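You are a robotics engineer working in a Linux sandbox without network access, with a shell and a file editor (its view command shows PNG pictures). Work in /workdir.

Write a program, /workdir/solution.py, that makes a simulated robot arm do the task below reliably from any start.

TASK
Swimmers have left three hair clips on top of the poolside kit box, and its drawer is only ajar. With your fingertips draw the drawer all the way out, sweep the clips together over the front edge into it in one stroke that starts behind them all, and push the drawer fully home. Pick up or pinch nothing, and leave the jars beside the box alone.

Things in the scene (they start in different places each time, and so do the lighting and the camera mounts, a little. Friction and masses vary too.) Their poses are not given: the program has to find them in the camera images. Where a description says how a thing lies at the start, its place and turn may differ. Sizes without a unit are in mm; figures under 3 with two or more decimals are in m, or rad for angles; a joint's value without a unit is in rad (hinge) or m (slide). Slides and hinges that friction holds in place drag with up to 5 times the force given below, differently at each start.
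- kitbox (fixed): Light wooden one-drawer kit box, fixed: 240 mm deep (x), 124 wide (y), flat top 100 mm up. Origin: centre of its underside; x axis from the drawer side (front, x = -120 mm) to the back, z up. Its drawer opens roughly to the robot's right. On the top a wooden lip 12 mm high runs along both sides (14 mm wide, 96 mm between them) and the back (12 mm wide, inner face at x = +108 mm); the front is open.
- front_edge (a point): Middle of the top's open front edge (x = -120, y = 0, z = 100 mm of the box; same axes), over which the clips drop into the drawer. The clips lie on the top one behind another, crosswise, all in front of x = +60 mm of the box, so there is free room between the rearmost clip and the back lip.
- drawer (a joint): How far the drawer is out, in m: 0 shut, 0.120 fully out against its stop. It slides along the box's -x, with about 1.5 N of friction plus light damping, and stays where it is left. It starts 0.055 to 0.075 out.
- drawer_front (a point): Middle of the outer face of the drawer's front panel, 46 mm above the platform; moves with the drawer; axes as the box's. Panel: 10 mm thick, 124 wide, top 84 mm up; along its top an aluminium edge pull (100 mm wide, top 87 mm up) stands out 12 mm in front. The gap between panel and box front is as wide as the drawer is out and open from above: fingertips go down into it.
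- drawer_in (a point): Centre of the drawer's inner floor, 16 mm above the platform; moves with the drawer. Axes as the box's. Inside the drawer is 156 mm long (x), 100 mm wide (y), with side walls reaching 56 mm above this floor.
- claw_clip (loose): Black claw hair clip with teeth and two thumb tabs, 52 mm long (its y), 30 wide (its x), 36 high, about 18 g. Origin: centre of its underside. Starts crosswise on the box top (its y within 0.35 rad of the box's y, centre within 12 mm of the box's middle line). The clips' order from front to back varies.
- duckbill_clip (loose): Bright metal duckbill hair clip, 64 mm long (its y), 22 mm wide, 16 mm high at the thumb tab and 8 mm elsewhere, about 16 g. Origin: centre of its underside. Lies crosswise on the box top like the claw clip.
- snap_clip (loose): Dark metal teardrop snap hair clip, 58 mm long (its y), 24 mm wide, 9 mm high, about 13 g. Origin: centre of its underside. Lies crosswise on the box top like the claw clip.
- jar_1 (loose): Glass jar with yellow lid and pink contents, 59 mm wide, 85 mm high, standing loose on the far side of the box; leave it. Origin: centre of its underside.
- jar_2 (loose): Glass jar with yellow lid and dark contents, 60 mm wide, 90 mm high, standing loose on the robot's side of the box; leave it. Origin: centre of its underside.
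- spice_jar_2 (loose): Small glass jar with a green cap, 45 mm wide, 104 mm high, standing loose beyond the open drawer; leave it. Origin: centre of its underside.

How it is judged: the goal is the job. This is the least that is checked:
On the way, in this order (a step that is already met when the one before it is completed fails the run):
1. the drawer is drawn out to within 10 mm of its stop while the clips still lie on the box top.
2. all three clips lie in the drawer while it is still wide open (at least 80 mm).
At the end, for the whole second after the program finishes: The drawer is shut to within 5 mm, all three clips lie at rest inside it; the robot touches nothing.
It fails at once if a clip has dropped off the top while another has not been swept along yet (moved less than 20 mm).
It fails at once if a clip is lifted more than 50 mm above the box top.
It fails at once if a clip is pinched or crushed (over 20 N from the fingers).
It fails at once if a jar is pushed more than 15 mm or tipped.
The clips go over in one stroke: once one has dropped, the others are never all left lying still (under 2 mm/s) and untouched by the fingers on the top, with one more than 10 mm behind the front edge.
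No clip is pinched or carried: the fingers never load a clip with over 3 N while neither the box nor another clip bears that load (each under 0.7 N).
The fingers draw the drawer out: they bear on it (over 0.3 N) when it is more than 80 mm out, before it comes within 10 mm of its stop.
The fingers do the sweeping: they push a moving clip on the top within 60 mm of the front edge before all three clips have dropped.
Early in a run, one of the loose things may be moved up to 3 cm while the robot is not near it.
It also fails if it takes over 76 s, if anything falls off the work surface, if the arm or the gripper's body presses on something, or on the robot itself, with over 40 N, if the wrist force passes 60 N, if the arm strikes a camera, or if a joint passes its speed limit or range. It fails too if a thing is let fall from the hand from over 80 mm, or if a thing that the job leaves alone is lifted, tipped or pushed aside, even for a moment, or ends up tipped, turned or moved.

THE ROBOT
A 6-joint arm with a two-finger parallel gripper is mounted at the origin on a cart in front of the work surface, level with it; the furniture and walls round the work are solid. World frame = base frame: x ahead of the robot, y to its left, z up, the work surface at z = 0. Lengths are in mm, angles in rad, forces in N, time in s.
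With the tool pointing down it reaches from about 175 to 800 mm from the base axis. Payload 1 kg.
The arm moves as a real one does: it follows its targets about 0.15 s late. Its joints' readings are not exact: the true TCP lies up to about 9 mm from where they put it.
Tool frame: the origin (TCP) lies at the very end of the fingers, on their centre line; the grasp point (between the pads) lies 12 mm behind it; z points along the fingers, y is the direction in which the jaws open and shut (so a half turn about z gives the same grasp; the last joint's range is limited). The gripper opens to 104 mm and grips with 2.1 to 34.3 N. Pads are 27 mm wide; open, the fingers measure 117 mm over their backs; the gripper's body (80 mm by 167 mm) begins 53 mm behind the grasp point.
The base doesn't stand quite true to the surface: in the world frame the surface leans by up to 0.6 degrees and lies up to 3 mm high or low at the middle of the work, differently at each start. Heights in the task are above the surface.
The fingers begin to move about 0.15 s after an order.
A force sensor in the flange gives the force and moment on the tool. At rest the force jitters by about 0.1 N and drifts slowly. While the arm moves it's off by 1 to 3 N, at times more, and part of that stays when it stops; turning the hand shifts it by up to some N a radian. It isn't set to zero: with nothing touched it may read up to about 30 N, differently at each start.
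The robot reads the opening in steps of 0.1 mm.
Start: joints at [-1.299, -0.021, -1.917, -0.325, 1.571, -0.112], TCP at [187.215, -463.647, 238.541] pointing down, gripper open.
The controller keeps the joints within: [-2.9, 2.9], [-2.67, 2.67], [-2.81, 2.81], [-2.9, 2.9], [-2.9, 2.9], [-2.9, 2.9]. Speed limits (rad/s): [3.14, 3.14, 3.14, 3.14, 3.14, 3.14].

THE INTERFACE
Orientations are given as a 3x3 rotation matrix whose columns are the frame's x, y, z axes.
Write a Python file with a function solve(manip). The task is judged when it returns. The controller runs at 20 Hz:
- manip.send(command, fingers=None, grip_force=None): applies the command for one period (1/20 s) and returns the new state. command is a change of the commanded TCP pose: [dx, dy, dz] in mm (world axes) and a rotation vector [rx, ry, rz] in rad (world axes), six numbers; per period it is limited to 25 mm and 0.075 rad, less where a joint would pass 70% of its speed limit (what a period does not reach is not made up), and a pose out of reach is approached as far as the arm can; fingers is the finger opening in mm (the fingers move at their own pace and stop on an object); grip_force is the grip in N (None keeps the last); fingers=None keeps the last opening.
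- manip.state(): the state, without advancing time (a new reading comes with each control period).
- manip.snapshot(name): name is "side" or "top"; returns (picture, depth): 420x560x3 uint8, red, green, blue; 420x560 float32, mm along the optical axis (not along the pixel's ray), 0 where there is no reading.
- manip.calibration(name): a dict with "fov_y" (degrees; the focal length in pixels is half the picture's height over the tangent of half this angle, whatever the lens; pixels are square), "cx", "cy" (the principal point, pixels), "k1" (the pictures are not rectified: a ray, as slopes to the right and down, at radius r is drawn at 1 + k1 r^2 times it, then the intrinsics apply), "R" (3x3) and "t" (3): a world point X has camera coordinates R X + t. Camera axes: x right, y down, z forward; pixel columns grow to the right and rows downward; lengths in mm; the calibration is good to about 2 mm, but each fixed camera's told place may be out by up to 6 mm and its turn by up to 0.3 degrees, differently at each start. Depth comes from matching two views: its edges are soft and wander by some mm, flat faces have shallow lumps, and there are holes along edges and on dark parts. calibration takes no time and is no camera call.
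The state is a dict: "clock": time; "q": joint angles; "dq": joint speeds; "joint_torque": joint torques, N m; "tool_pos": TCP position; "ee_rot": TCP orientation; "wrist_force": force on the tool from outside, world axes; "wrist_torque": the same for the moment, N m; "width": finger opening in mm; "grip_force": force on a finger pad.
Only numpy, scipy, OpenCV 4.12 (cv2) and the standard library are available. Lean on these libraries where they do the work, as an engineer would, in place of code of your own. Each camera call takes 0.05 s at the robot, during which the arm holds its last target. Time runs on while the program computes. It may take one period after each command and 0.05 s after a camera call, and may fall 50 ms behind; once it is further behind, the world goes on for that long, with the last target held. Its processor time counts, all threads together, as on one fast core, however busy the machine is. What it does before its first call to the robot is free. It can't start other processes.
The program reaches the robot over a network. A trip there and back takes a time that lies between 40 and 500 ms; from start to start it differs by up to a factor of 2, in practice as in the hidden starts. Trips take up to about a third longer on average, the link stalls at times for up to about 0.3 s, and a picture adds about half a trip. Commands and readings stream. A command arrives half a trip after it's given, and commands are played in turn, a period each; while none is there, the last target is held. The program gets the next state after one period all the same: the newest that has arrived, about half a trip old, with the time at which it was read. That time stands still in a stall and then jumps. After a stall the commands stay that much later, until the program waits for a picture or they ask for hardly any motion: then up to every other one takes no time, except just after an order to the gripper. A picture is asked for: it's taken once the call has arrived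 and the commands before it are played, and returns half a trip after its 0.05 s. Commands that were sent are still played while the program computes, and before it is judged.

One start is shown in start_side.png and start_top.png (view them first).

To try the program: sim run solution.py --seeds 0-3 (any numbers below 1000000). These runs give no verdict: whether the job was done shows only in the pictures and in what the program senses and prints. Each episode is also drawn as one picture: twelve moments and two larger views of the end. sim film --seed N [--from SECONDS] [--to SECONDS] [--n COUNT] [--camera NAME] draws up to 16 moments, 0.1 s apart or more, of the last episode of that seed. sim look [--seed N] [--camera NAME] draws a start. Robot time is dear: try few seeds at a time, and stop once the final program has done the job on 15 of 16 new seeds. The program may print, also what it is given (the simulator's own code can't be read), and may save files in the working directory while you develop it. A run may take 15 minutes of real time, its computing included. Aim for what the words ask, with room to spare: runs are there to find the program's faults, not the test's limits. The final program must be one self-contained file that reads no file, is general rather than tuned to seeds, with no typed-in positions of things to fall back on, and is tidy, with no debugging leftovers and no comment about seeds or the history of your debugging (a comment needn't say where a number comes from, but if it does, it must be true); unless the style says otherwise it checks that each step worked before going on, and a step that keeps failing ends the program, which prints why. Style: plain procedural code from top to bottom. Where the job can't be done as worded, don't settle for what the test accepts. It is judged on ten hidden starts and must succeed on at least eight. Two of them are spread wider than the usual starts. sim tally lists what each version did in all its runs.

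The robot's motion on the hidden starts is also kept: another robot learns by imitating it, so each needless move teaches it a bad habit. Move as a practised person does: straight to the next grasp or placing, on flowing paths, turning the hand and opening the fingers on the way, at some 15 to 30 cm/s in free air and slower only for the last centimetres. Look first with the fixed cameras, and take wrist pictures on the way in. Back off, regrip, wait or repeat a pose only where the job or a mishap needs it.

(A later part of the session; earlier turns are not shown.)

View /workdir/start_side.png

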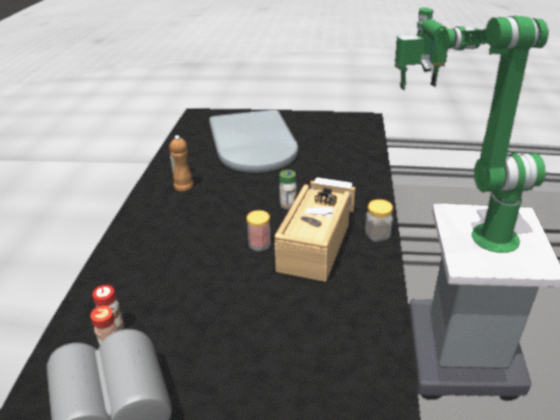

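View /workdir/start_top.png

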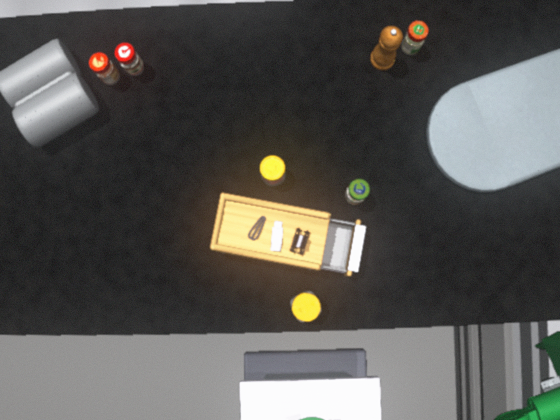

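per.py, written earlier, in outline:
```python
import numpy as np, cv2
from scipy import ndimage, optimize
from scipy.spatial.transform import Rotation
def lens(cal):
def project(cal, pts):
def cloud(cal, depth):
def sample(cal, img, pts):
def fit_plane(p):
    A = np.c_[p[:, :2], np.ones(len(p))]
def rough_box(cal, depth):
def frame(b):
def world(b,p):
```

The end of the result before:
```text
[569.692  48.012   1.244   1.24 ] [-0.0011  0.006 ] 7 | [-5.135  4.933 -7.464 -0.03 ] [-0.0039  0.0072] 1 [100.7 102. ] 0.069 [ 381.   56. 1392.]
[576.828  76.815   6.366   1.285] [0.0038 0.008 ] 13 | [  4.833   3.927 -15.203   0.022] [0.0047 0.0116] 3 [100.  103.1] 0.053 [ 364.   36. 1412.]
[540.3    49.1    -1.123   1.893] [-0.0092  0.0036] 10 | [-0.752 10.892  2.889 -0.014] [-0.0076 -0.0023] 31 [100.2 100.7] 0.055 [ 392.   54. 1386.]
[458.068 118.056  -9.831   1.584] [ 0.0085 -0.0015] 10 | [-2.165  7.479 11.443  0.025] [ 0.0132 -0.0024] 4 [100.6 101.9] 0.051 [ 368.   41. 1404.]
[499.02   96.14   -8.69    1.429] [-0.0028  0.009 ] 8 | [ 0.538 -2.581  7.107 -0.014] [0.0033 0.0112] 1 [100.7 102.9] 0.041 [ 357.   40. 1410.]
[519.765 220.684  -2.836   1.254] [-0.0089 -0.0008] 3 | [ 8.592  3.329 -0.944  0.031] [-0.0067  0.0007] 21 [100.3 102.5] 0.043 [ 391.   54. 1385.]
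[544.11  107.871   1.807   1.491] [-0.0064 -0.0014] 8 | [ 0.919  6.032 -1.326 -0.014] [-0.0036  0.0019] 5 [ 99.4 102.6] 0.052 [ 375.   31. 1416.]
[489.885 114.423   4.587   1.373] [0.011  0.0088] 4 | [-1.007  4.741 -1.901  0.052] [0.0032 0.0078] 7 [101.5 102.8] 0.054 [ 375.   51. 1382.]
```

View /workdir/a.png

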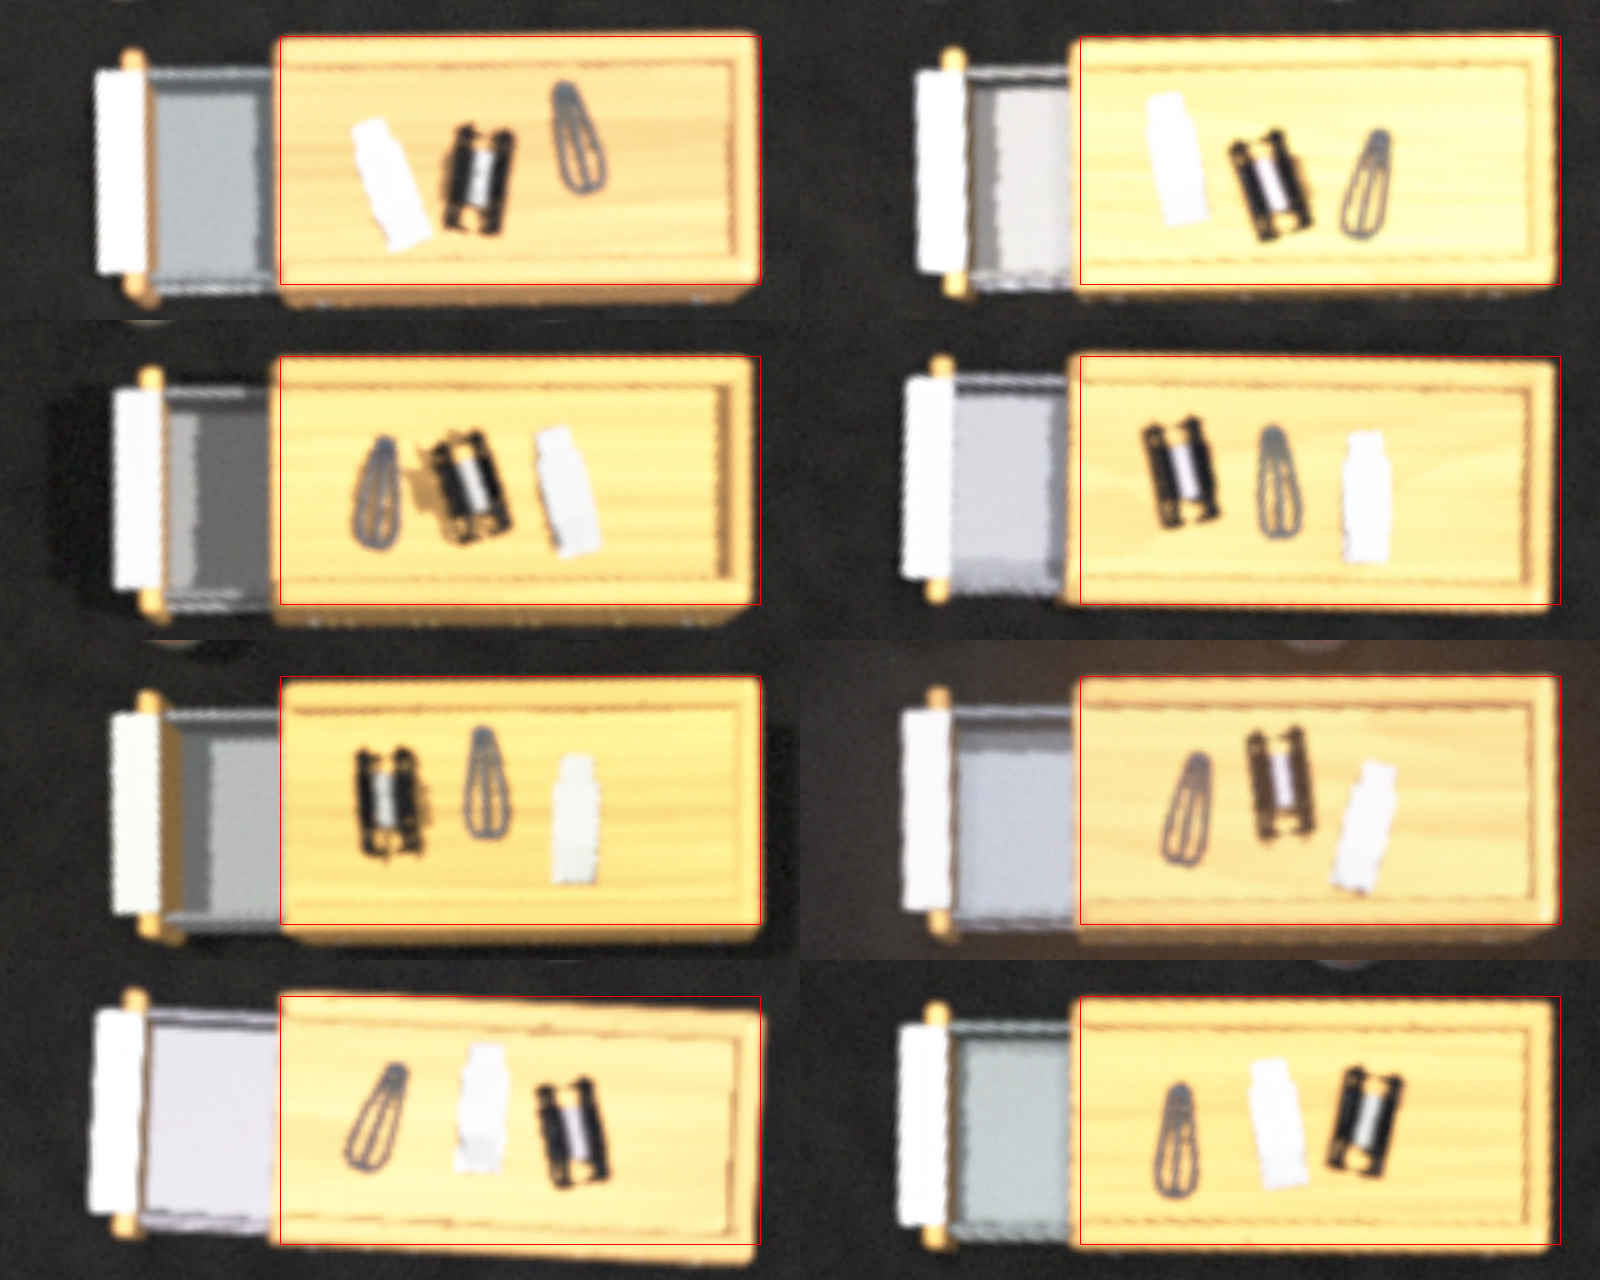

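```bash
cd /workdir; cat >> per.py <<'E'

def wood(img):
    return img[..., 0].astype(np.float32) - img[..., 2]

def refine_box(cal, img, b):
    corners = np.array([[x, y, z] for x in (-120, 120) for y in (-62, 62) for z in (0, 112)], float)
    def outline(q):
        uv = project(cal, world([q[0], q[1], b[2], q[2]], corners))
        return uv
    q = np.array([b[0], b[1], b[3], 0.])
    ch = wood(img)
    for it in range(2):
        uv = outline(q)
        hull = cv2.convexHull(uv.astype(np.float32), returnPoints=False)[:, 0]
        I, J, P = [], [], []
        for i, j in zip(hull, np.roll(hull, -1)):
            e = uv[j] - uv[i]; L = np.linalg.norm(e)
            if L < 25: continue
            n = np.array([e[1], -e[0]]) / L
            s = np.arange(-3, 4.01, .25) if it else np.arange(-5, 6.01, .25)
            base = uv[i] + np.linspace(.12, .88, int(L / 2))[:, None] * e
            g = (base[:, None] + s[:, None] * n).astype(np.float32)
            prof = cv2.remap(ch, g[..., 0], g[..., 1], cv2.INTER_LINEAR)
            for p0, pr in zip(base, prof):
                hi, lo = pr[:6].mean(), pr[-4:].mean()
                if hi - lo < 20: continue
                mid = (hi + lo) / 2
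                k = np.nonzero(pr[:-1] > mid)[0][-1]
                t = s[k] + .25 * np.clip((pr[k] - mid) / max(pr[k] - pr[k + 1], 1e-3),0,1)
                I.append(i); J.append(j); P.append(p0 + t * n)
        P = np.array(P)
        def res(q):
            uv = outline(q); e = uv[J] - uv[I]; r = P - uv[I]
            return (r[:, 0] * e[:, 1] - r[:, 1] * e[:, 0]) / np.linalg.norm(e, axis=1) - q[3]
        sol = optimize.least_squares(res, q, loss='soft_l1', f_scale=.3, x_scale=[1, 1, .01, 1]); q = sol.x
    return np.array([q[0], q[1], b[2], q[2]]), q[3], np.median(abs(sol.fun))
E
sed -i 's/^    r=\[\]/    r=[];t=time.time();b,m,ee=refine_box(d["top_c"],d["top"][0],b);t=time.time()-t;b2,m2,ee2=refine_box(d["side_c"],d["side"][0],np.r_[b2[:3],b[3]]);print("   ",np.round([m,ee,m2,ee2],2))/' t1.py
python3 -c "
import numpy as np;np.set_printoptions(suppress=True,linewidth=200);exec(open('t1.py').read())"
cat per.py > ex.py; cat >> ex.py <<'E'
import pickle
def solve(m):
    log=[];pics=[]
    s=m.state(); P=s['tool_pos'].copy(); R=s['ee_rot'].copy()
    cal={n:m.calibration(n) for n in('top','side')}
    def pic(tag):
        pics.append((tag,m.snapshot('top'),m.snapshot('side'),m.send([0]*6)))
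    pic('start')
    b,pl,_=rough_box(cal['top'],pics[0][1][1]); b,_,_=refine_box(cal['top'],pics[0][1][0],b)
    Rt=frame(b)[0]@np.diag([-1.,1,-1])
    tag=''
    def step(d,w=np.zeros(3),f=None):
        nonlocal P
        s=m.send(np.r_[d,w],fingers=f);P=P+d;log.append((tag,P.copy(),s));return s
    def go(p,T,w=np.zeros(3),f=None):
        d=world(b,p)-P;n=int(T*20);u=np.linspace(0,1,n+1);u=np.diff(u**3*(10-15*u+6*u*u))
        for k in u: step(d*k,w*k,f)
    def wait(n):
        for _ in range(n): s=step(np.zeros(3))
        return s
    def guard(d,n,thr):
        f0=wait(10)['wrist_force'];u=d/np.linalg.norm(d)
        for _ in range(n):
            if -(step(d)['wrist_force']-f0)@u>thr:break
        wait(14)
    tag='go';go([-148,0,150],2.5,Rotation.from_matrix(Rt@R.T).as_rotvec(),28);wait(12);pic('above')
    tag='down';go([-148,0,68],1.2);wait(10);pic('in')
    X=frame(b)[0][:,0]
    tag='pull';go([-205,0,68],1.5);tag='stop';guard(-X*.5,90,12);pic('stop')
    tag='up';go(local(b,P)+[10,0,0],.5);go(local(b,P)+[0,0,95],1);go([82,0,160],1.6);wait(10);pic('behind');go([82,0,116],1)
    tag='touch';guard(np.array([0,0,-.4]),90,4);pic('touch')
    z=local(b,P)[2]+6
    tag='sweep';go([82,0,z],.5);go([-135,0,z],4);wait(10);pic('swept')
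    tag='over';go([-290,0,115],1.3);go([-290,0,68],1);pic('front')
    tag='push';go([-175,0,68],2);tag='shut';guard(X*.5,90,12);pic('shut')
    tag='end';go(local(b,P)+[-20,0,0],.6);go(local(b,P)+[0,0,90],1);pic('end')
    pickle.dump(dict(log=log,pics=pics,cal=cal,b=b),open('data/e%d.pkl'%int(b[0]*10),'wb'))
E
sim run ex.py --seeds 0; ls data
```

```text
    [0.6  0.08 0.34 0.19]
[569.131  46.106   1.244   1.227] [-0.0011  0.006 ] 7 | [-5.978 -3.989 -7.464  0.008] [-0.0039  0.0072] 1 [100.7 101.7] 0.028 [ 381.   56. 1392.]
    [0.22 0.12 0.27 0.2 ]
[574.898  72.192   6.366   1.282] [0.0038 0.008 ] 13 | [  3.891  -2.105 -15.203  -0.002] [0.0047 0.0116] 3 [ 99.9 103. ] 0.025 [ 364.   36. 1412.]
    [0.19 0.13 0.32 0.26]
[537.894  49.561  -1.123   1.883] [-0.0092  0.0036] 10 | [  2.921 -13.694   2.889   0.004] [-0.0076 -0.0023] 31 [100.3 100.9] 0.025 [ 392.   54. 1386.]
    [0.57 0.07 1.14 0.27]
[455.004 116.477  -9.831   1.631] [ 0.0085 -0.0015] 10 | [-0.938 -4.962 11.443 -0.005] [ 0.0132 -0.0024] 4 [100.5 101.7] 0.027 [ 368.   41. 1404.]
    [0.24 0.24 0.36 0.13]
[499.084  92.5    -8.69    1.416] [-0.0028  0.009 ] 8 | [-1.8   -6.916  7.107 -0.003] [0.0033 0.0112] 1 [100.7 102.7] 0.026 [ 357.   40. 1410.]
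    [0.51 0.21 0.01 0.1 ]
[517.494 216.918  -2.836   1.273] [-0.0089 -0.0008] 3 | [ 5.968 -7.602 -0.944  0.008] [-0.0067  0.0007] 21 [100.3 102.4] 0.028 [ 391.   54. 1385.]
    [-0.4   0.58  0.84  0.31]
[544.801 105.211   1.807   1.489] [-0.0064 -0.0014] 8 | [-2.847 -5.077 -1.326 -0.012] [-0.0036  0.0019] 5 [ 99.4 102.5] 0.027 [ 375.   31. 1416.]
    [0.09 0.07 0.24 0.21]
[487.541 109.841   4.587   1.379] [0.011  0.0088] 4 | [-0.475 -2.405 -1.901  0.001] [0.0032 0.0078] 7 [101.5 102.7] 0.028 [ 375.   51. 1382.]
seed 0: ran (44.68 s)
  peaks (forces smoothed over 0.04 s; joint_speed as a share of its limit): {'wrist_N': 26.2, 'joint_speed': 0.44}
seed 0 drawn, picture: /workdir/pics/film_9_0.png
1 run
c1799214016545.pkl
c1799214016605.pkl
c1799214016776.pkl
c1799214016960.pkl
c1799214022570.pkl
c1799214022834.pkl
c1799214022861.pkl
c1799214023560.pkl
e5691.pkl
```

```bash
cd /workdir; cat > t2.py <<'E'
from per import *
import pickle,sys
np.set_printoptions(suppress=True,linewidth=200,precision=1)
d=pickle.load(open(sys.argv[1],'rb'));b=d['b'];R=frame(b)[0]
f0=d['log'][0][2]['wrist_force']
for i,(t,P,s) in enumerate(d['log']):
    if i%(2 if t in('touch',) else 5)==0: print(i,t,round(s['clock'],2),local(b,P),local(b,s['tool_pos'])-local(b,P),(s['wrist_force']-f0)@R,s['width'])
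for n in('top','side'):
  ims=[]
  for tag,a,c,s in d['pics'][1:]:
    im=(a if n=='top' else c)[0][...,::-1]
    u,v=project(d['cal'][n],s['tool_pos']+[0,0,30]).astype(int)
    im=cv2.resize(im,None,fx=4,fy=4,interpolation=cv2.INTER_CUBIC)
    p=(project(d['cal'][n],s['tool_pos'])+.5)*4
    cv2.circle(im,tuple(p.astype(int)),3,(0,0,255),-1)
    im=cv2.getRectSubPix(im,(560,560),(u*4.,v*4.));cv2.putText(im,tag,(5,20),0,.8,(0,255,255),2);ims.append(im)
  cv2.imwrite(n+'.png',np.vstack([np.hstack(ims[i:i+3]) for i in(0,3,6)]))
E
python3 t2.py data/e5691.pkl
```

View /workdir/top.png

View /workdir/side.png

View /workdir/pics/film_9_0.png

```text
0 go 0.68 [-605.9  187.9  233.9] [-0. -0.  0.] [0. 0. 0.] 103.712
5 go 0.93 [-599.4  185.3  232.7] [-6.6  2.7  1.2] [ 0.3 -0.  -0.2] 103.712
10 go 1.16 [-571.9  174.   227.6] [-34.1  13.7   7.7] [-0.  -0.1  0. ] 56.224
15 go 1.43 [-518.7  152.1  217.9] [-65.7  26.3  14.4] [ 0.3 -0.1 -0.6] 28.112
20 go 1.68 [-444.5  121.7  204.3] [-94.   37.3  19.8] [-0.2 -0.1  0. ] 28.0
25 go 1.92 [-359.8   86.9  188.8] [-122.3   48.5   25. ] [ 0.8 -2.4  0.4] 28.0
30 go 2.14 [-277.8   53.3  173.8] [-132.6   52.2   27.6] [ 0.9 -1.5  0. ] 28.0
35 go 2.42 [-211.    25.9  161.5] [-104.2   42.3   21.6] [ 0.3 -3.7 -0.1] 28.0
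40 go 2.67 [-168.     8.2  153.7] [-72.7  30.2  15.9] [ 0.3 -4.4 -0.4] 28.0
45 go 2.92 [-150.1    0.9  150.4] [-36.3  15.9   9.3] [ 0.5 -5.6 -0.4] 28.0
50 go 3.17 [-148.   -0.  150.] [-8.9  4.9  4.3] [-0.7 -5.1 -0.1] 28.0
55 go 3.42 [-148.   -0.  150.] [-2.7  0.6  3.4] [-1.1 -5.2 -0.2] 28.0
60 go 3.66 [-148.   -0.  150.] [-3.1 -0.1  3.4] [-1.2 -5.3 -0.6] 28.0
65 down 4.61 [-148.    -0.   147.1] [-2.7 -0.3  6.4] [-0.8 -4.9 -0.2] 28.0
70 down 4.86 [-148.    -0.   127.4] [-2.6 -0.9 25.6] [-1.4 -5.3 -0.5] 28.0
75 down 5.12 [-148.    -0.    96.4] [-2.6 -1.  42.4] [-1.2 -5.2  0.1] 28.0
80 down 5.34 [-148.    -0.    73.3] [-2.6 -0.5 39.7] [-0.7 -5.3  0.8] 28.0
85 down 5.61 [-148.   -0.   68.] [-2.7 -0.3 16.1] [-0.3 -5.4  0.3] 28.0
90 down 5.87 [-148.   -0.   68.] [-2.6 -0.3  4.5] [-0.3 -6.   0.4] 28.0
95 down 6.1 [-148.   -0.   68.] [-2.6 -0.4  3.7] [-0.2 -5.7  0.1] 28.0
100 pull 7.1 [-150.   -0.   68.] [-0.6 -0.3  3.5] [-0.2 -5.7 -0.1] 28.0
105 pull 7.35 [-160.   -0.   68.] [ 8.4 -0.2  3.2] [-0.5 -6.2  0.2] 28.0
110 pull 7.6 [-176.5   -0.    68. ] [18.7  0.1  2.2] [-0.1 -6.2 -0.4] 28.0
115 pull 7.86 [-193.   -0.   68.] [20.4 -0.2  3. ] [-0.4 -6.5  0.8] 28.0
120 pull 8.1 [-203.   -0.   68.] [16.  -0.2  3.2] [ 3.8 -7.1 -0.9] 28.0
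125 pull 8.36 [-205.   -0.   68.] [ 3.2 -0.2  3.2] [ 1.9 -8.4 -2.5] 28.0
130 stop 8.61 [-205.   -0.   68.] [-2.1 -0.1  3.2] [ 2.4 -8.  -2.8] 28.0
135 stop 8.83 [-205.   -0.   68.] [-2.6 -0.1  3.3] [ 2.7 -7.7 -2.8] 28.0
140 stop 9.07 [-207.5   -0.    68. ] [-0.2 -0.1  3.3] [ 2.5 -7.7 -2.8] 28.0
145 stop 9.36 [-210.   -0.   68.] [ 0.8 -0.1  3.3] [ 3.7 -8.1 -3.1] 28.0
150 stop 9.61 [-212.5   -0.    68. ] [ 0.7 -0.1  3.3] [ 2.2 -7.7 -2.8] 28.0
155 stop 9.85 [-215.   -0.   68.] [ 0.8 -0.1  3.3] [ 2.8 -8.  -2.2] 28.0
160 stop 10.1 [-217.5   -0.    68. ] [ 0.8 -0.1  3.3] [ 3.1 -7.2 -2.4] 28.0
165 stop 10.34 [-220.   -0.   68.] [ 0.9 -0.1  3.3] [ 2.5 -7.2 -3.2] 28.0
170 stop 10.59 [-222.5   -0.    68. ] [ 0.9 -0.1  3.3] [ 3.3 -7.2 -3. ] 28.0
175 stop 10.81 [-225.   -0.   68.] [ 1.2 -0.1  3.3] [ 2.6 -6.7 -2.8] 28.0
180 stop 11.11 [-227.5   -0.    68. ] [ 0.7 -0.1  3.3] [ 2.2 -6.2 -4.2] 28.0
185 stop 11.32 [-230.   -0.   68.] [ 1.2 -0.1  3.3] [ 2.1 -6.1 -4.2] 28.0
190 stop 11.6 [-232.5   -0.    68. ] [ 2.4 -0.1  3.3] [ 5.7 -5.4 -2.9] 28.0
195 stop 11.85 [-235.   -0.   68.] [ 4.9 -0.2  3.4] [ 8.2 -5.1 -1.9] 28.0
200 stop 12.08 [-237.5   -0.    68. ] [ 7.4 -0.2  3.4] [10.7 -4.5 -0.9] 28.0
205 stop 12.34 [-240.   -0.   68.] [ 9.9 -0.2  3.5] [13.9 -2.8  0.4] 28.0
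210 stop 12.61 [-241.   -0.   68.] [10.9 -0.2  3.6] [16.9 -1.9  1.9] 28.0
215 stop 12.83 [-241.   -0.   68.] [10.9 -0.2  3.6] [19.  -1.4  2.8] 28.0
220 stop 13.1 [-241.   -0.   68.] [10.9 -0.2  3.6] [18.9 -1.4  2.3] 28.0
225 up 14.03 [-237.8   -0.    68. ] [ 7.7 -0.2  3.6] [18.9 -1.3  2.7] 28.0
230 up 14.31 [-231.1   -0.    68. ] [ 1.  -0.2  3.6] [16.9 -2.5  1.2] 28.0
235 up 14.55 [-231.    -0.    73.5] [ 0.9 -0.  -1.9] [ 7.9 -9.3 -7. ] 28.0
240 up 14.8 [-231.    -0.   106.7] [  0.9   0.7 -34.1] [  7.1 -10.5  -7. ] 28.0
245 up 15.05 [-231.    -0.   147.5] [ -9.    0.2 -52.6] [-2.3 -5.9  1. ] 28.0
250 up 15.3 [-231.    -0.   162.9] [ -7.3  -0.6 -26.9] [-1.4 -5.5 -0.5] 28.0
255 up 15.54 [-226.   -0.  163.] [-11.2  -0.5  -1. ] [-1.6 -5.8 -0.1] 28.0
260 up 15.81 [-187.4   -0.   162.6] [-47.2  -0.1   3.5] [-1.2 -5.6 -0.4] 28.0
265 up 16.04 [-110.8   -0.   161.8] [-104.4   -0.4    5.2] [-2.5 -6.3  0.2] 28.0
270 up 16.3 [-20.8  -0.  161. ] [-132.8   -1.     6. ] [-2.3 -6.5 -0.5] 28.0
275 up 16.56 [ 49.6  -0.  160.3] [-113.9   -1.4    6. ] [-2.1 -5.3 -0.4] 28.0
280 up 16.81 [ 79.8  -0.  160. ] [-59.5   0.3   5.6] [ 0.6 -5.4  0.7] 28.0
285 up 17.03 [ 82.  -0. 160.] [-16.2   0.9   5. ] [-0.3 -5.3  1.5] 28.0
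290 up 17.29 [ 82.  -0. 160.] [-3.1  0.1  3.8] [-1.6 -6.1 -0.3] 28.0
295 up 18.31 [ 82.   -0.  159.6] [-2.7 -0.3  3.8] [-1.4 -5.5  0.1] 28.0
300 up 18.57 [ 82.   -0.  149.7] [-2.7 -0.3 13.7] [-1.  -5.5  0. ] 28.0
305 up 18.81 [ 82.  -0. 130.] [-2.2 -1.3 31.6] [-0.1 -6.   0.6] 28.0
310 up 19.06 [ 82.   -0.  117.2] [-2.6 -0.6 27.9] [-1.2 -5.9  0.2] 28.0
314 touch 19.27 [ 82.  -0. 116.] [-2.7 -0.2 13.1] [-1.1 -5.2 -0.4] 28.0
316 touch 19.37 [ 82.  -0. 116.] [-2.8 -0.2  7.8] [-1.7 -5.2 -1. ] 28.0
318 touch 19.47 [ 82.  -0. 116.] [-2.7 -0.2  4.9] [-0.6 -5.6  0.4] 28.0
320 touch 19.54 [ 82.  -0. 116.] [-2.7 -0.2  4. ] [-0.2 -6.3  0.7] 28.0
322 touch 19.67 [ 82.  -0. 116.] [-2.7 -0.3  3.7] [ 0.5 -5.6  0.8] 28.0
324 touch 19.73 [ 82.   -0.  115.6] [-2.7 -0.3  4. ] [ 0.3 -6.2  1.3] 28.0
326 touch 19.87 [ 82.   -0.  114.8] [-2.7 -0.3  4.8] [-0.3 -6.1  1. ] 28.0
328 touch 19.97 [ 82.  -0. 114.] [-2.7 -0.3  5.5] [ 0.  -6.2  1.2] 28.0
330 touch 20.06 [ 82.   -0.  113.2] [-2.7 -0.3  6.1] [ 0.3 -6.2  0.9] 28.0
332 touch 20.17 [ 82.   -0.  112.4] [-2.7 -0.3  6.1] [-0.2 -5.7  0.8] 28.0
334 touch 20.24 [ 82.   -0.  111.6] [-2.7 -0.2  6.3] [-0.7 -5.6  0.2] 28.0
336 touch 20.34 [ 82.   -0.  110.8] [-2.7 -0.3  6.3] [-1.3 -6.1  0.4] 28.0
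338 touch 20.47 [ 82.  -0. 110.] [-2.7 -0.3  6.1] [-1.  -6.5 -0. ] 28.0
340 touch 20.56 [ 82.   -0.  109.2] [-2.7 -0.3  6.2] [-0.7 -6.6  0.1] 28.0
342 touch 20.67 [ 82.   -0.  108.4] [-2.7 -0.3  6.1] [-0.2 -6.3 -0.3] 28.0
344 touch 20.76 [ 82.   -0.  107.6] [-2.7 -0.3  6.2] [-0.5 -6.   0.6] 28.0
346 touch 20.84 [ 82.   -0.  106.8] [-2.7 -0.3  6.4] [-1.2 -5.9  0.6] 28.0
348 touch 20.94 [ 82.  -0. 106.] [-2.7 -0.3  6.4] [-1.  -5.4 -0.3] 28.0
350 touch 21.06 [ 82.   -0.  105.2] [-2.7 -0.3  6.3] [-1.2 -5.4  0.3] 28.0
352 touch 21.17 [ 82.   -0.  104.4] [-2.7 -0.3  6.2] [-0.6 -5.4  0.8] 28.0
354 touch 21.27 [ 82.   -0.  103.6] [-2.7 -0.3  6.2] [-0.4 -5.7  0.8] 28.0
356 touch 21.34 [ 82.   -0.  102.8] [-2.7 -0.3  6.4] [-0.5 -5.3  0.8] 28.0
358 touch 21.45 [ 82.  -0. 102.] [-2.7 -0.3  6.3] [ 0.1 -5.4  0.1] 28.0
360 touch 21.57 [ 82.   -0.  101.2] [-2.7 -0.2  6.2] [ 0.  -5.9 -0.7] 28.0
362 touch 21.65 [ 82.   -0.  100.4] [-2.7 -0.3  6.3] [-0.  -5.6 -0.3] 28.0
364 touch 21.77 [82.  -0.  99.6] [-2.7 -0.3  6.2] [ 0.5 -6.   0.3] 28.0
366 touch 21.85 [82.  -0.  98.8] [-2.7 -0.2  6.3] [-0.2 -6.2  0.7] 28.0
368 touch 21.92 [82. -0. 98.] [-2.7 -0.3  6.6] [-0.7 -5.6  1.1] 28.0
370 touch 22.06 [82.  -0.  97.2] [-2.7 -0.3  6.3] [-0.5 -5.3  0.7] 28.0
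372 touch 22.15 [82.  -0.  96.4] [-2.7 -0.3  6.3] [-0.5 -5.3 -0. ] 28.0
374 touch 22.15 [82.  -0.  95.6] [-2.7 -0.3  7.1] [-0.5 -5.3 -0. ] 28.0
376 touch 22.35 [82.  -0.  94.8] [-2.7 -0.3  6.3] [-0.  -5.4  0.2] 28.0
378 touch 22.47 [82. -0. 94.] [-2.7 -0.2  6.4] [-0.3 -5.5  0. ] 28.0
380 touch 22.56 [82.  -0.  93.2] [-2.7 -0.3  7. ] [-0.8 -6.2  0.2] 28.0
382 touch 22.67 [82.  -0.  92.4] [-2.7 -0.3  7.1] [-1.3 -5.7 -0. ] 28.0
384 touch 22.77 [82.  -0.  91.6] [-2.7 -0.3  7.1] [-0.5 -5.7  0.4] 28.0
386 touch 22.87 [82.  -0.  90.8] [-2.7 -0.2  7.1] [ 0.6 -5.9  0.4] 28.0
388 touch 22.97 [82. -0. 90.] [-2.7 -0.3  7.1] [-1.5 -5.8  0.4] 28.0
390 touch 23.07 [82.  -0.  89.2] [-2.7 -0.3  7.1] [-1.7 -5.6  0.7] 28.0
392 touch 23.15 [82.  -0.  88.4] [-2.7 -0.3  7.3] [-0.8 -5.9 -0.2] 28.0
394 touch 23.27 [82.  -0.  87.6] [-2.7 -0.3  7.5] [-1.8 -2.9  3. ] 28.0
396 touch 23.37 [82.  -0.  87.2] [-2.6 -0.4  7.8] [-3.5  0.1  7.4] 28.0
398 touch 23.47 [82.  -0.  87.2] [-2.6 -0.5  7.7] [-5.4  2.9 10.3] 28.112
400 touch 23.57 [82.  -0.  87.2] [-2.6 -0.5  7.7] [-6.9  5.1 13.4] 28.112
402 touch 23.67 [82.  -0.  87.2] [-2.5 -0.6  7.6] [-9.2  8.3 16.5] 28.112
404 touch 23.77 [82.  -0.  87.2] [-2.5 -0.6  7.6] [-10.1   9.6  18.4] 28.112
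406 touch 23.85 [82.  -0.  87.2] [-2.5 -0.6  7.6] [-10.2   9.9  18.7] 28.224
408 touch 23.97 [82.  -0.  87.2] [-2.5 -0.6  7.6] [-10.2  10.3  18.9] 28.224
410 sweep 24.93 [82.  -0.  87.3] [-2.5 -0.6  7.6] [-10.2  10.3  18.9] 28.224
415 sweep 25.18 [82.  -0.  91.3] [-2.5 -0.6  3.5] [-10.5  10.1  18.9] 28.224
420 sweep 25.41 [82.  -0.  93.2] [-2.5 -0.5  1.7] [-5.5  1.9 11.7] 28.112
425 sweep 25.67 [81.2 -0.  93.2] [-2.  -0.2  1.9] [-0.8 -6.4  2.9] 28.0
430 sweep 25.78 [77.5  0.  93.2] [1.6 0.1 1.8] [-0.1 -6.6  2.3] 28.0
435 sweep 26.18 [69.4  0.  93.2] [9.2 0.1 3.3] [-0.7 -5.7 -0.1] 28.0
440 sweep 26.43 [56.6  0.  93.2] [17.6 -0.1  3.4] [-1.5 -5.7  0.2] 28.0
445 sweep 26.68 [39.1  0.  93.2] [26.1 -0.2  3.4] [-0.2 -5.1  0.1] 28.0
450 sweep 26.92 [17.8  0.  93.2] [35.  -0.3  3.4] [-0.4 -5.6 -0.5] 28.0
455 sweep 27.15 [-6.3  0.  93.2] [42.7 -0.3  3.5] [-0.7 -6.5  0.2] 28.0
460 sweep 27.41 [-31.6   0.   93.2] [45.9 -0.3  3.5] [-0.3 -5.5  0.6] 28.0
465 sweep 27.68 [-56.6  -0.   93.2] [44.4 -0.3  3.5] [-0.8 -5.2 -1.4] 28.0
470 sweep 27.93 [-79.7  -0.   93.2] [42.2 -0.3  3.5] [-1.6 -4.8 -0.2] 28.0
475 sweep 28.18 [-99.6  -0.   93.2] [37.4 -0.3  3.5] [-1.1 -6.  -0.7] 28.0
480 sweep 28.42 [-115.3   -0.    93.2] [31.8 -0.3  3.5] [-0.9 -4.5  0.5] 28.0
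485 sweep 28.64 [-126.2   -0.    93.2] [24.8 -0.3  3.5] [-0.1 -5.9  0. ] 28.0
490 sweep 28.93 [-132.4   -0.    93.2] [12.8 -0.8  3.5] [-0.9 -6.3  0.4] 28.0
495 sweep 29.13 [-134.7   -0.    93.2] [ 7.8 -0.4  3.4] [-0.7 -6.   0.6] 28.0
500 sweep 29.4 [-135.    -0.    93.2] [ 1.8 -0.1  3.4] [-0.8 -5.5 -0.4] 28.0
505 sweep 29.68 [-135.    -0.    93.2] [-1.4 -0.1  3.4] [-0.1 -5.9 -0.7] 28.0
510 over 30.68 [-135.1   -0.    93.2] [-2.7 -0.3  3.4] [-0.1 -5.7  0.2] 28.0
515 over 30.91 [-148.1   -0.    95. ] [10.3 -0.3  1.6] [-0.2 -5.4  0.5] 28.0
520 over 31.18 [-190.5   -0.   101. ] [45.4 -0.4 -3.1] [ 0.  -5.7 -0.1] 28.0
525 over 31.41 [-244.9   -0.   108.7] [72.1 -0.4 -7. ] [-0.2 -5.6  0.4] 28.0
530 over 31.67 [-281.9    0.   113.9] [56.2 -0.6 -4.8] [ 0.3 -6.6 -0.2] 28.0
535 over 31.82 [-290.    0.  115.] [32.5  1.  -3.1] [ 0.5 -6.4  0.2] 28.0
540 over 32.17 [-290.     0.   110.1] [-0.8  0.3  7.5] [-1.1 -5.4  0.5] 28.0
545 over 32.42 [-290.     0.    91.5] [-2.5 -0.1 26.7] [-0.  -5.1 -0.1] 28.0
550 over 32.68 [-290.     0.    72.9] [-0.4 -1.6 35. ] [-0.1 -5.4  1.1] 28.0
555 over 32.93 [-290.    0.   68.] [-2.2 -0.4 18.3] [-1.6 -5.5  0.3] 28.0
560 push 33.99 [-288.2    0.    68. ] [-4.6 -0.3  3.5] [-0.5 -6.2  0. ] 28.0
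565 push 34.26 [-278.1    0.    68. ] [-14.5  -0.2   3.3] [-0.9 -5.9  0.6] 28.0
570 push 34.39 [-258.4    0.    68. ] [-32.8   0.1   3. ] [-1.2 -6.1 -0.3] 28.0
575 push 34.74 [-232.5    0.    68. ] [-44.4   0.2   2.6] [-5.1 -7.5 -1.9] 28.0
580 push 35.01 [-206.6    0.    68. ] [-47.4   0.3   2.7] [-4.9 -6.5 -3.8] 28.0
585 push 35.26 [-186.9    0.    68. ] [-39.9   0.3   2.8] [-5.9 -6.  -2. ] 28.0
590 push 35.49 [-176.8    0.    68. ] [-26.9   0.6   3.4] [-4.9 -7.  -3.3] 28.0
595 push 35.75 [-175.    0.   68.] [-10.9   0.5   3.5] [-4.7 -3.1 -1.1] 28.0
600 shut 35.99 [-175.    0.   68.] [-3.6 -0.   3.5] [-4.1 -2.8  0.8] 28.0
605 shut 36.25 [-175.    0.   68.] [-2.7 -0.3  3.6] [-3.8 -3.5  0.9] 28.0
610 shut 36.49 [-172.5    0.    68. ] [-5.1 -0.3  3.6] [-4.1 -2.7  0.8] 28.0
615 shut 36.76 [-170.    0.   68.] [-6.  -0.4  3.5] [-4.5 -2.4  0.6] 28.0
620 shut 36.98 [-167.5   -0.    68. ] [-6.3 -0.4  3.6] [-3.7 -2.9  1. ] 28.0
625 shut 37.25 [-165.   -0.   68.] [-6.1 -0.4  3.6] [-5.1 -3.1  1.3] 28.0
630 shut 37.5 [-162.5   -0.    68. ] [-6.1 -0.4  3.6] [-4.9 -3.5  1.4] 28.0
635 shut 37.74 [-160.   -0.   68.] [-6.3 -0.4  3.6] [-5.1 -2.4  2.2] 28.0
640 shut 38.0 [-157.5   -0.    68. ] [-6.2 -0.4  3.6] [-4.  -2.6  1.2] 28.0
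645 shut 38.26 [-155.   -0.   68.] [-6.1 -0.4  3.6] [-4.5 -3.7  1.2] 28.0
650 shut 38.51 [-152.5   -0.    68. ] [-6.7 -0.4  3.6] [-5.7 -2.4  2.3] 28.0
655 shut 38.76 [-150.   -0.   68.] [-9.2 -0.4  3.6] [-8.4 -1.3  3.9] 28.0
660 shut 38.99 [-147.5   -0.    68. ] [-11.7  -0.4   3.7] [-10.2   1.1   5.3] 28.112
665 shut 39.23 [-145.   -0.   68.] [-14.2  -0.4   3.7] [-12.4   3.1   6.4] 28.112
670 shut 39.51 [-142.5   -0.    68. ] [-16.7  -0.5   3.7] [-15.9   4.6   8.3] 28.112
675 shut 39.72 [-142.5   -0.    68. ] [-16.8  -0.5   3.8] [-18.2   6.   10.3] 28.112
680 shut 39.98 [-142.5   -0.    68. ] [-16.8  -0.5   3.8] [-19.8   7.1  11.2] 28.112
685 end 40.92 [-142.6   -0.    68. ] [-16.7  -0.5   3.8] [-19.7   7.6  11.1] 28.112
690 end 41.17 [-152.5   -0.    68. ] [-6.8 -0.5  3.8] [-19.4   7.4  11.5] 28.112
695 end 41.42 [-162.4   -0.    68. ] [ 3.1 -0.6  3.6] [-13.3   4.2   7. ] 28.112
700 end 41.67 [-162.5   -0.    73.2] [ 2.9 -1.6 -1.6] [-0.4 -5.6 -0.2] 28.0
705 end 41.93 [-162.5   -0.   104.6] [ -0.9  -0.5 -31.5] [-1.2 -6.1  0.1] 28.0
710 end 42.18 [-162.5   -0.   143.3] [ -2.1   0.7 -49.8] [-0.4 -6.  -0.3] 28.0
715 end 42.43 [-162.5   -0.   157.9] [ -1.    0.2 -25.4] [-1.2 -6.   0.6] 28.0
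```

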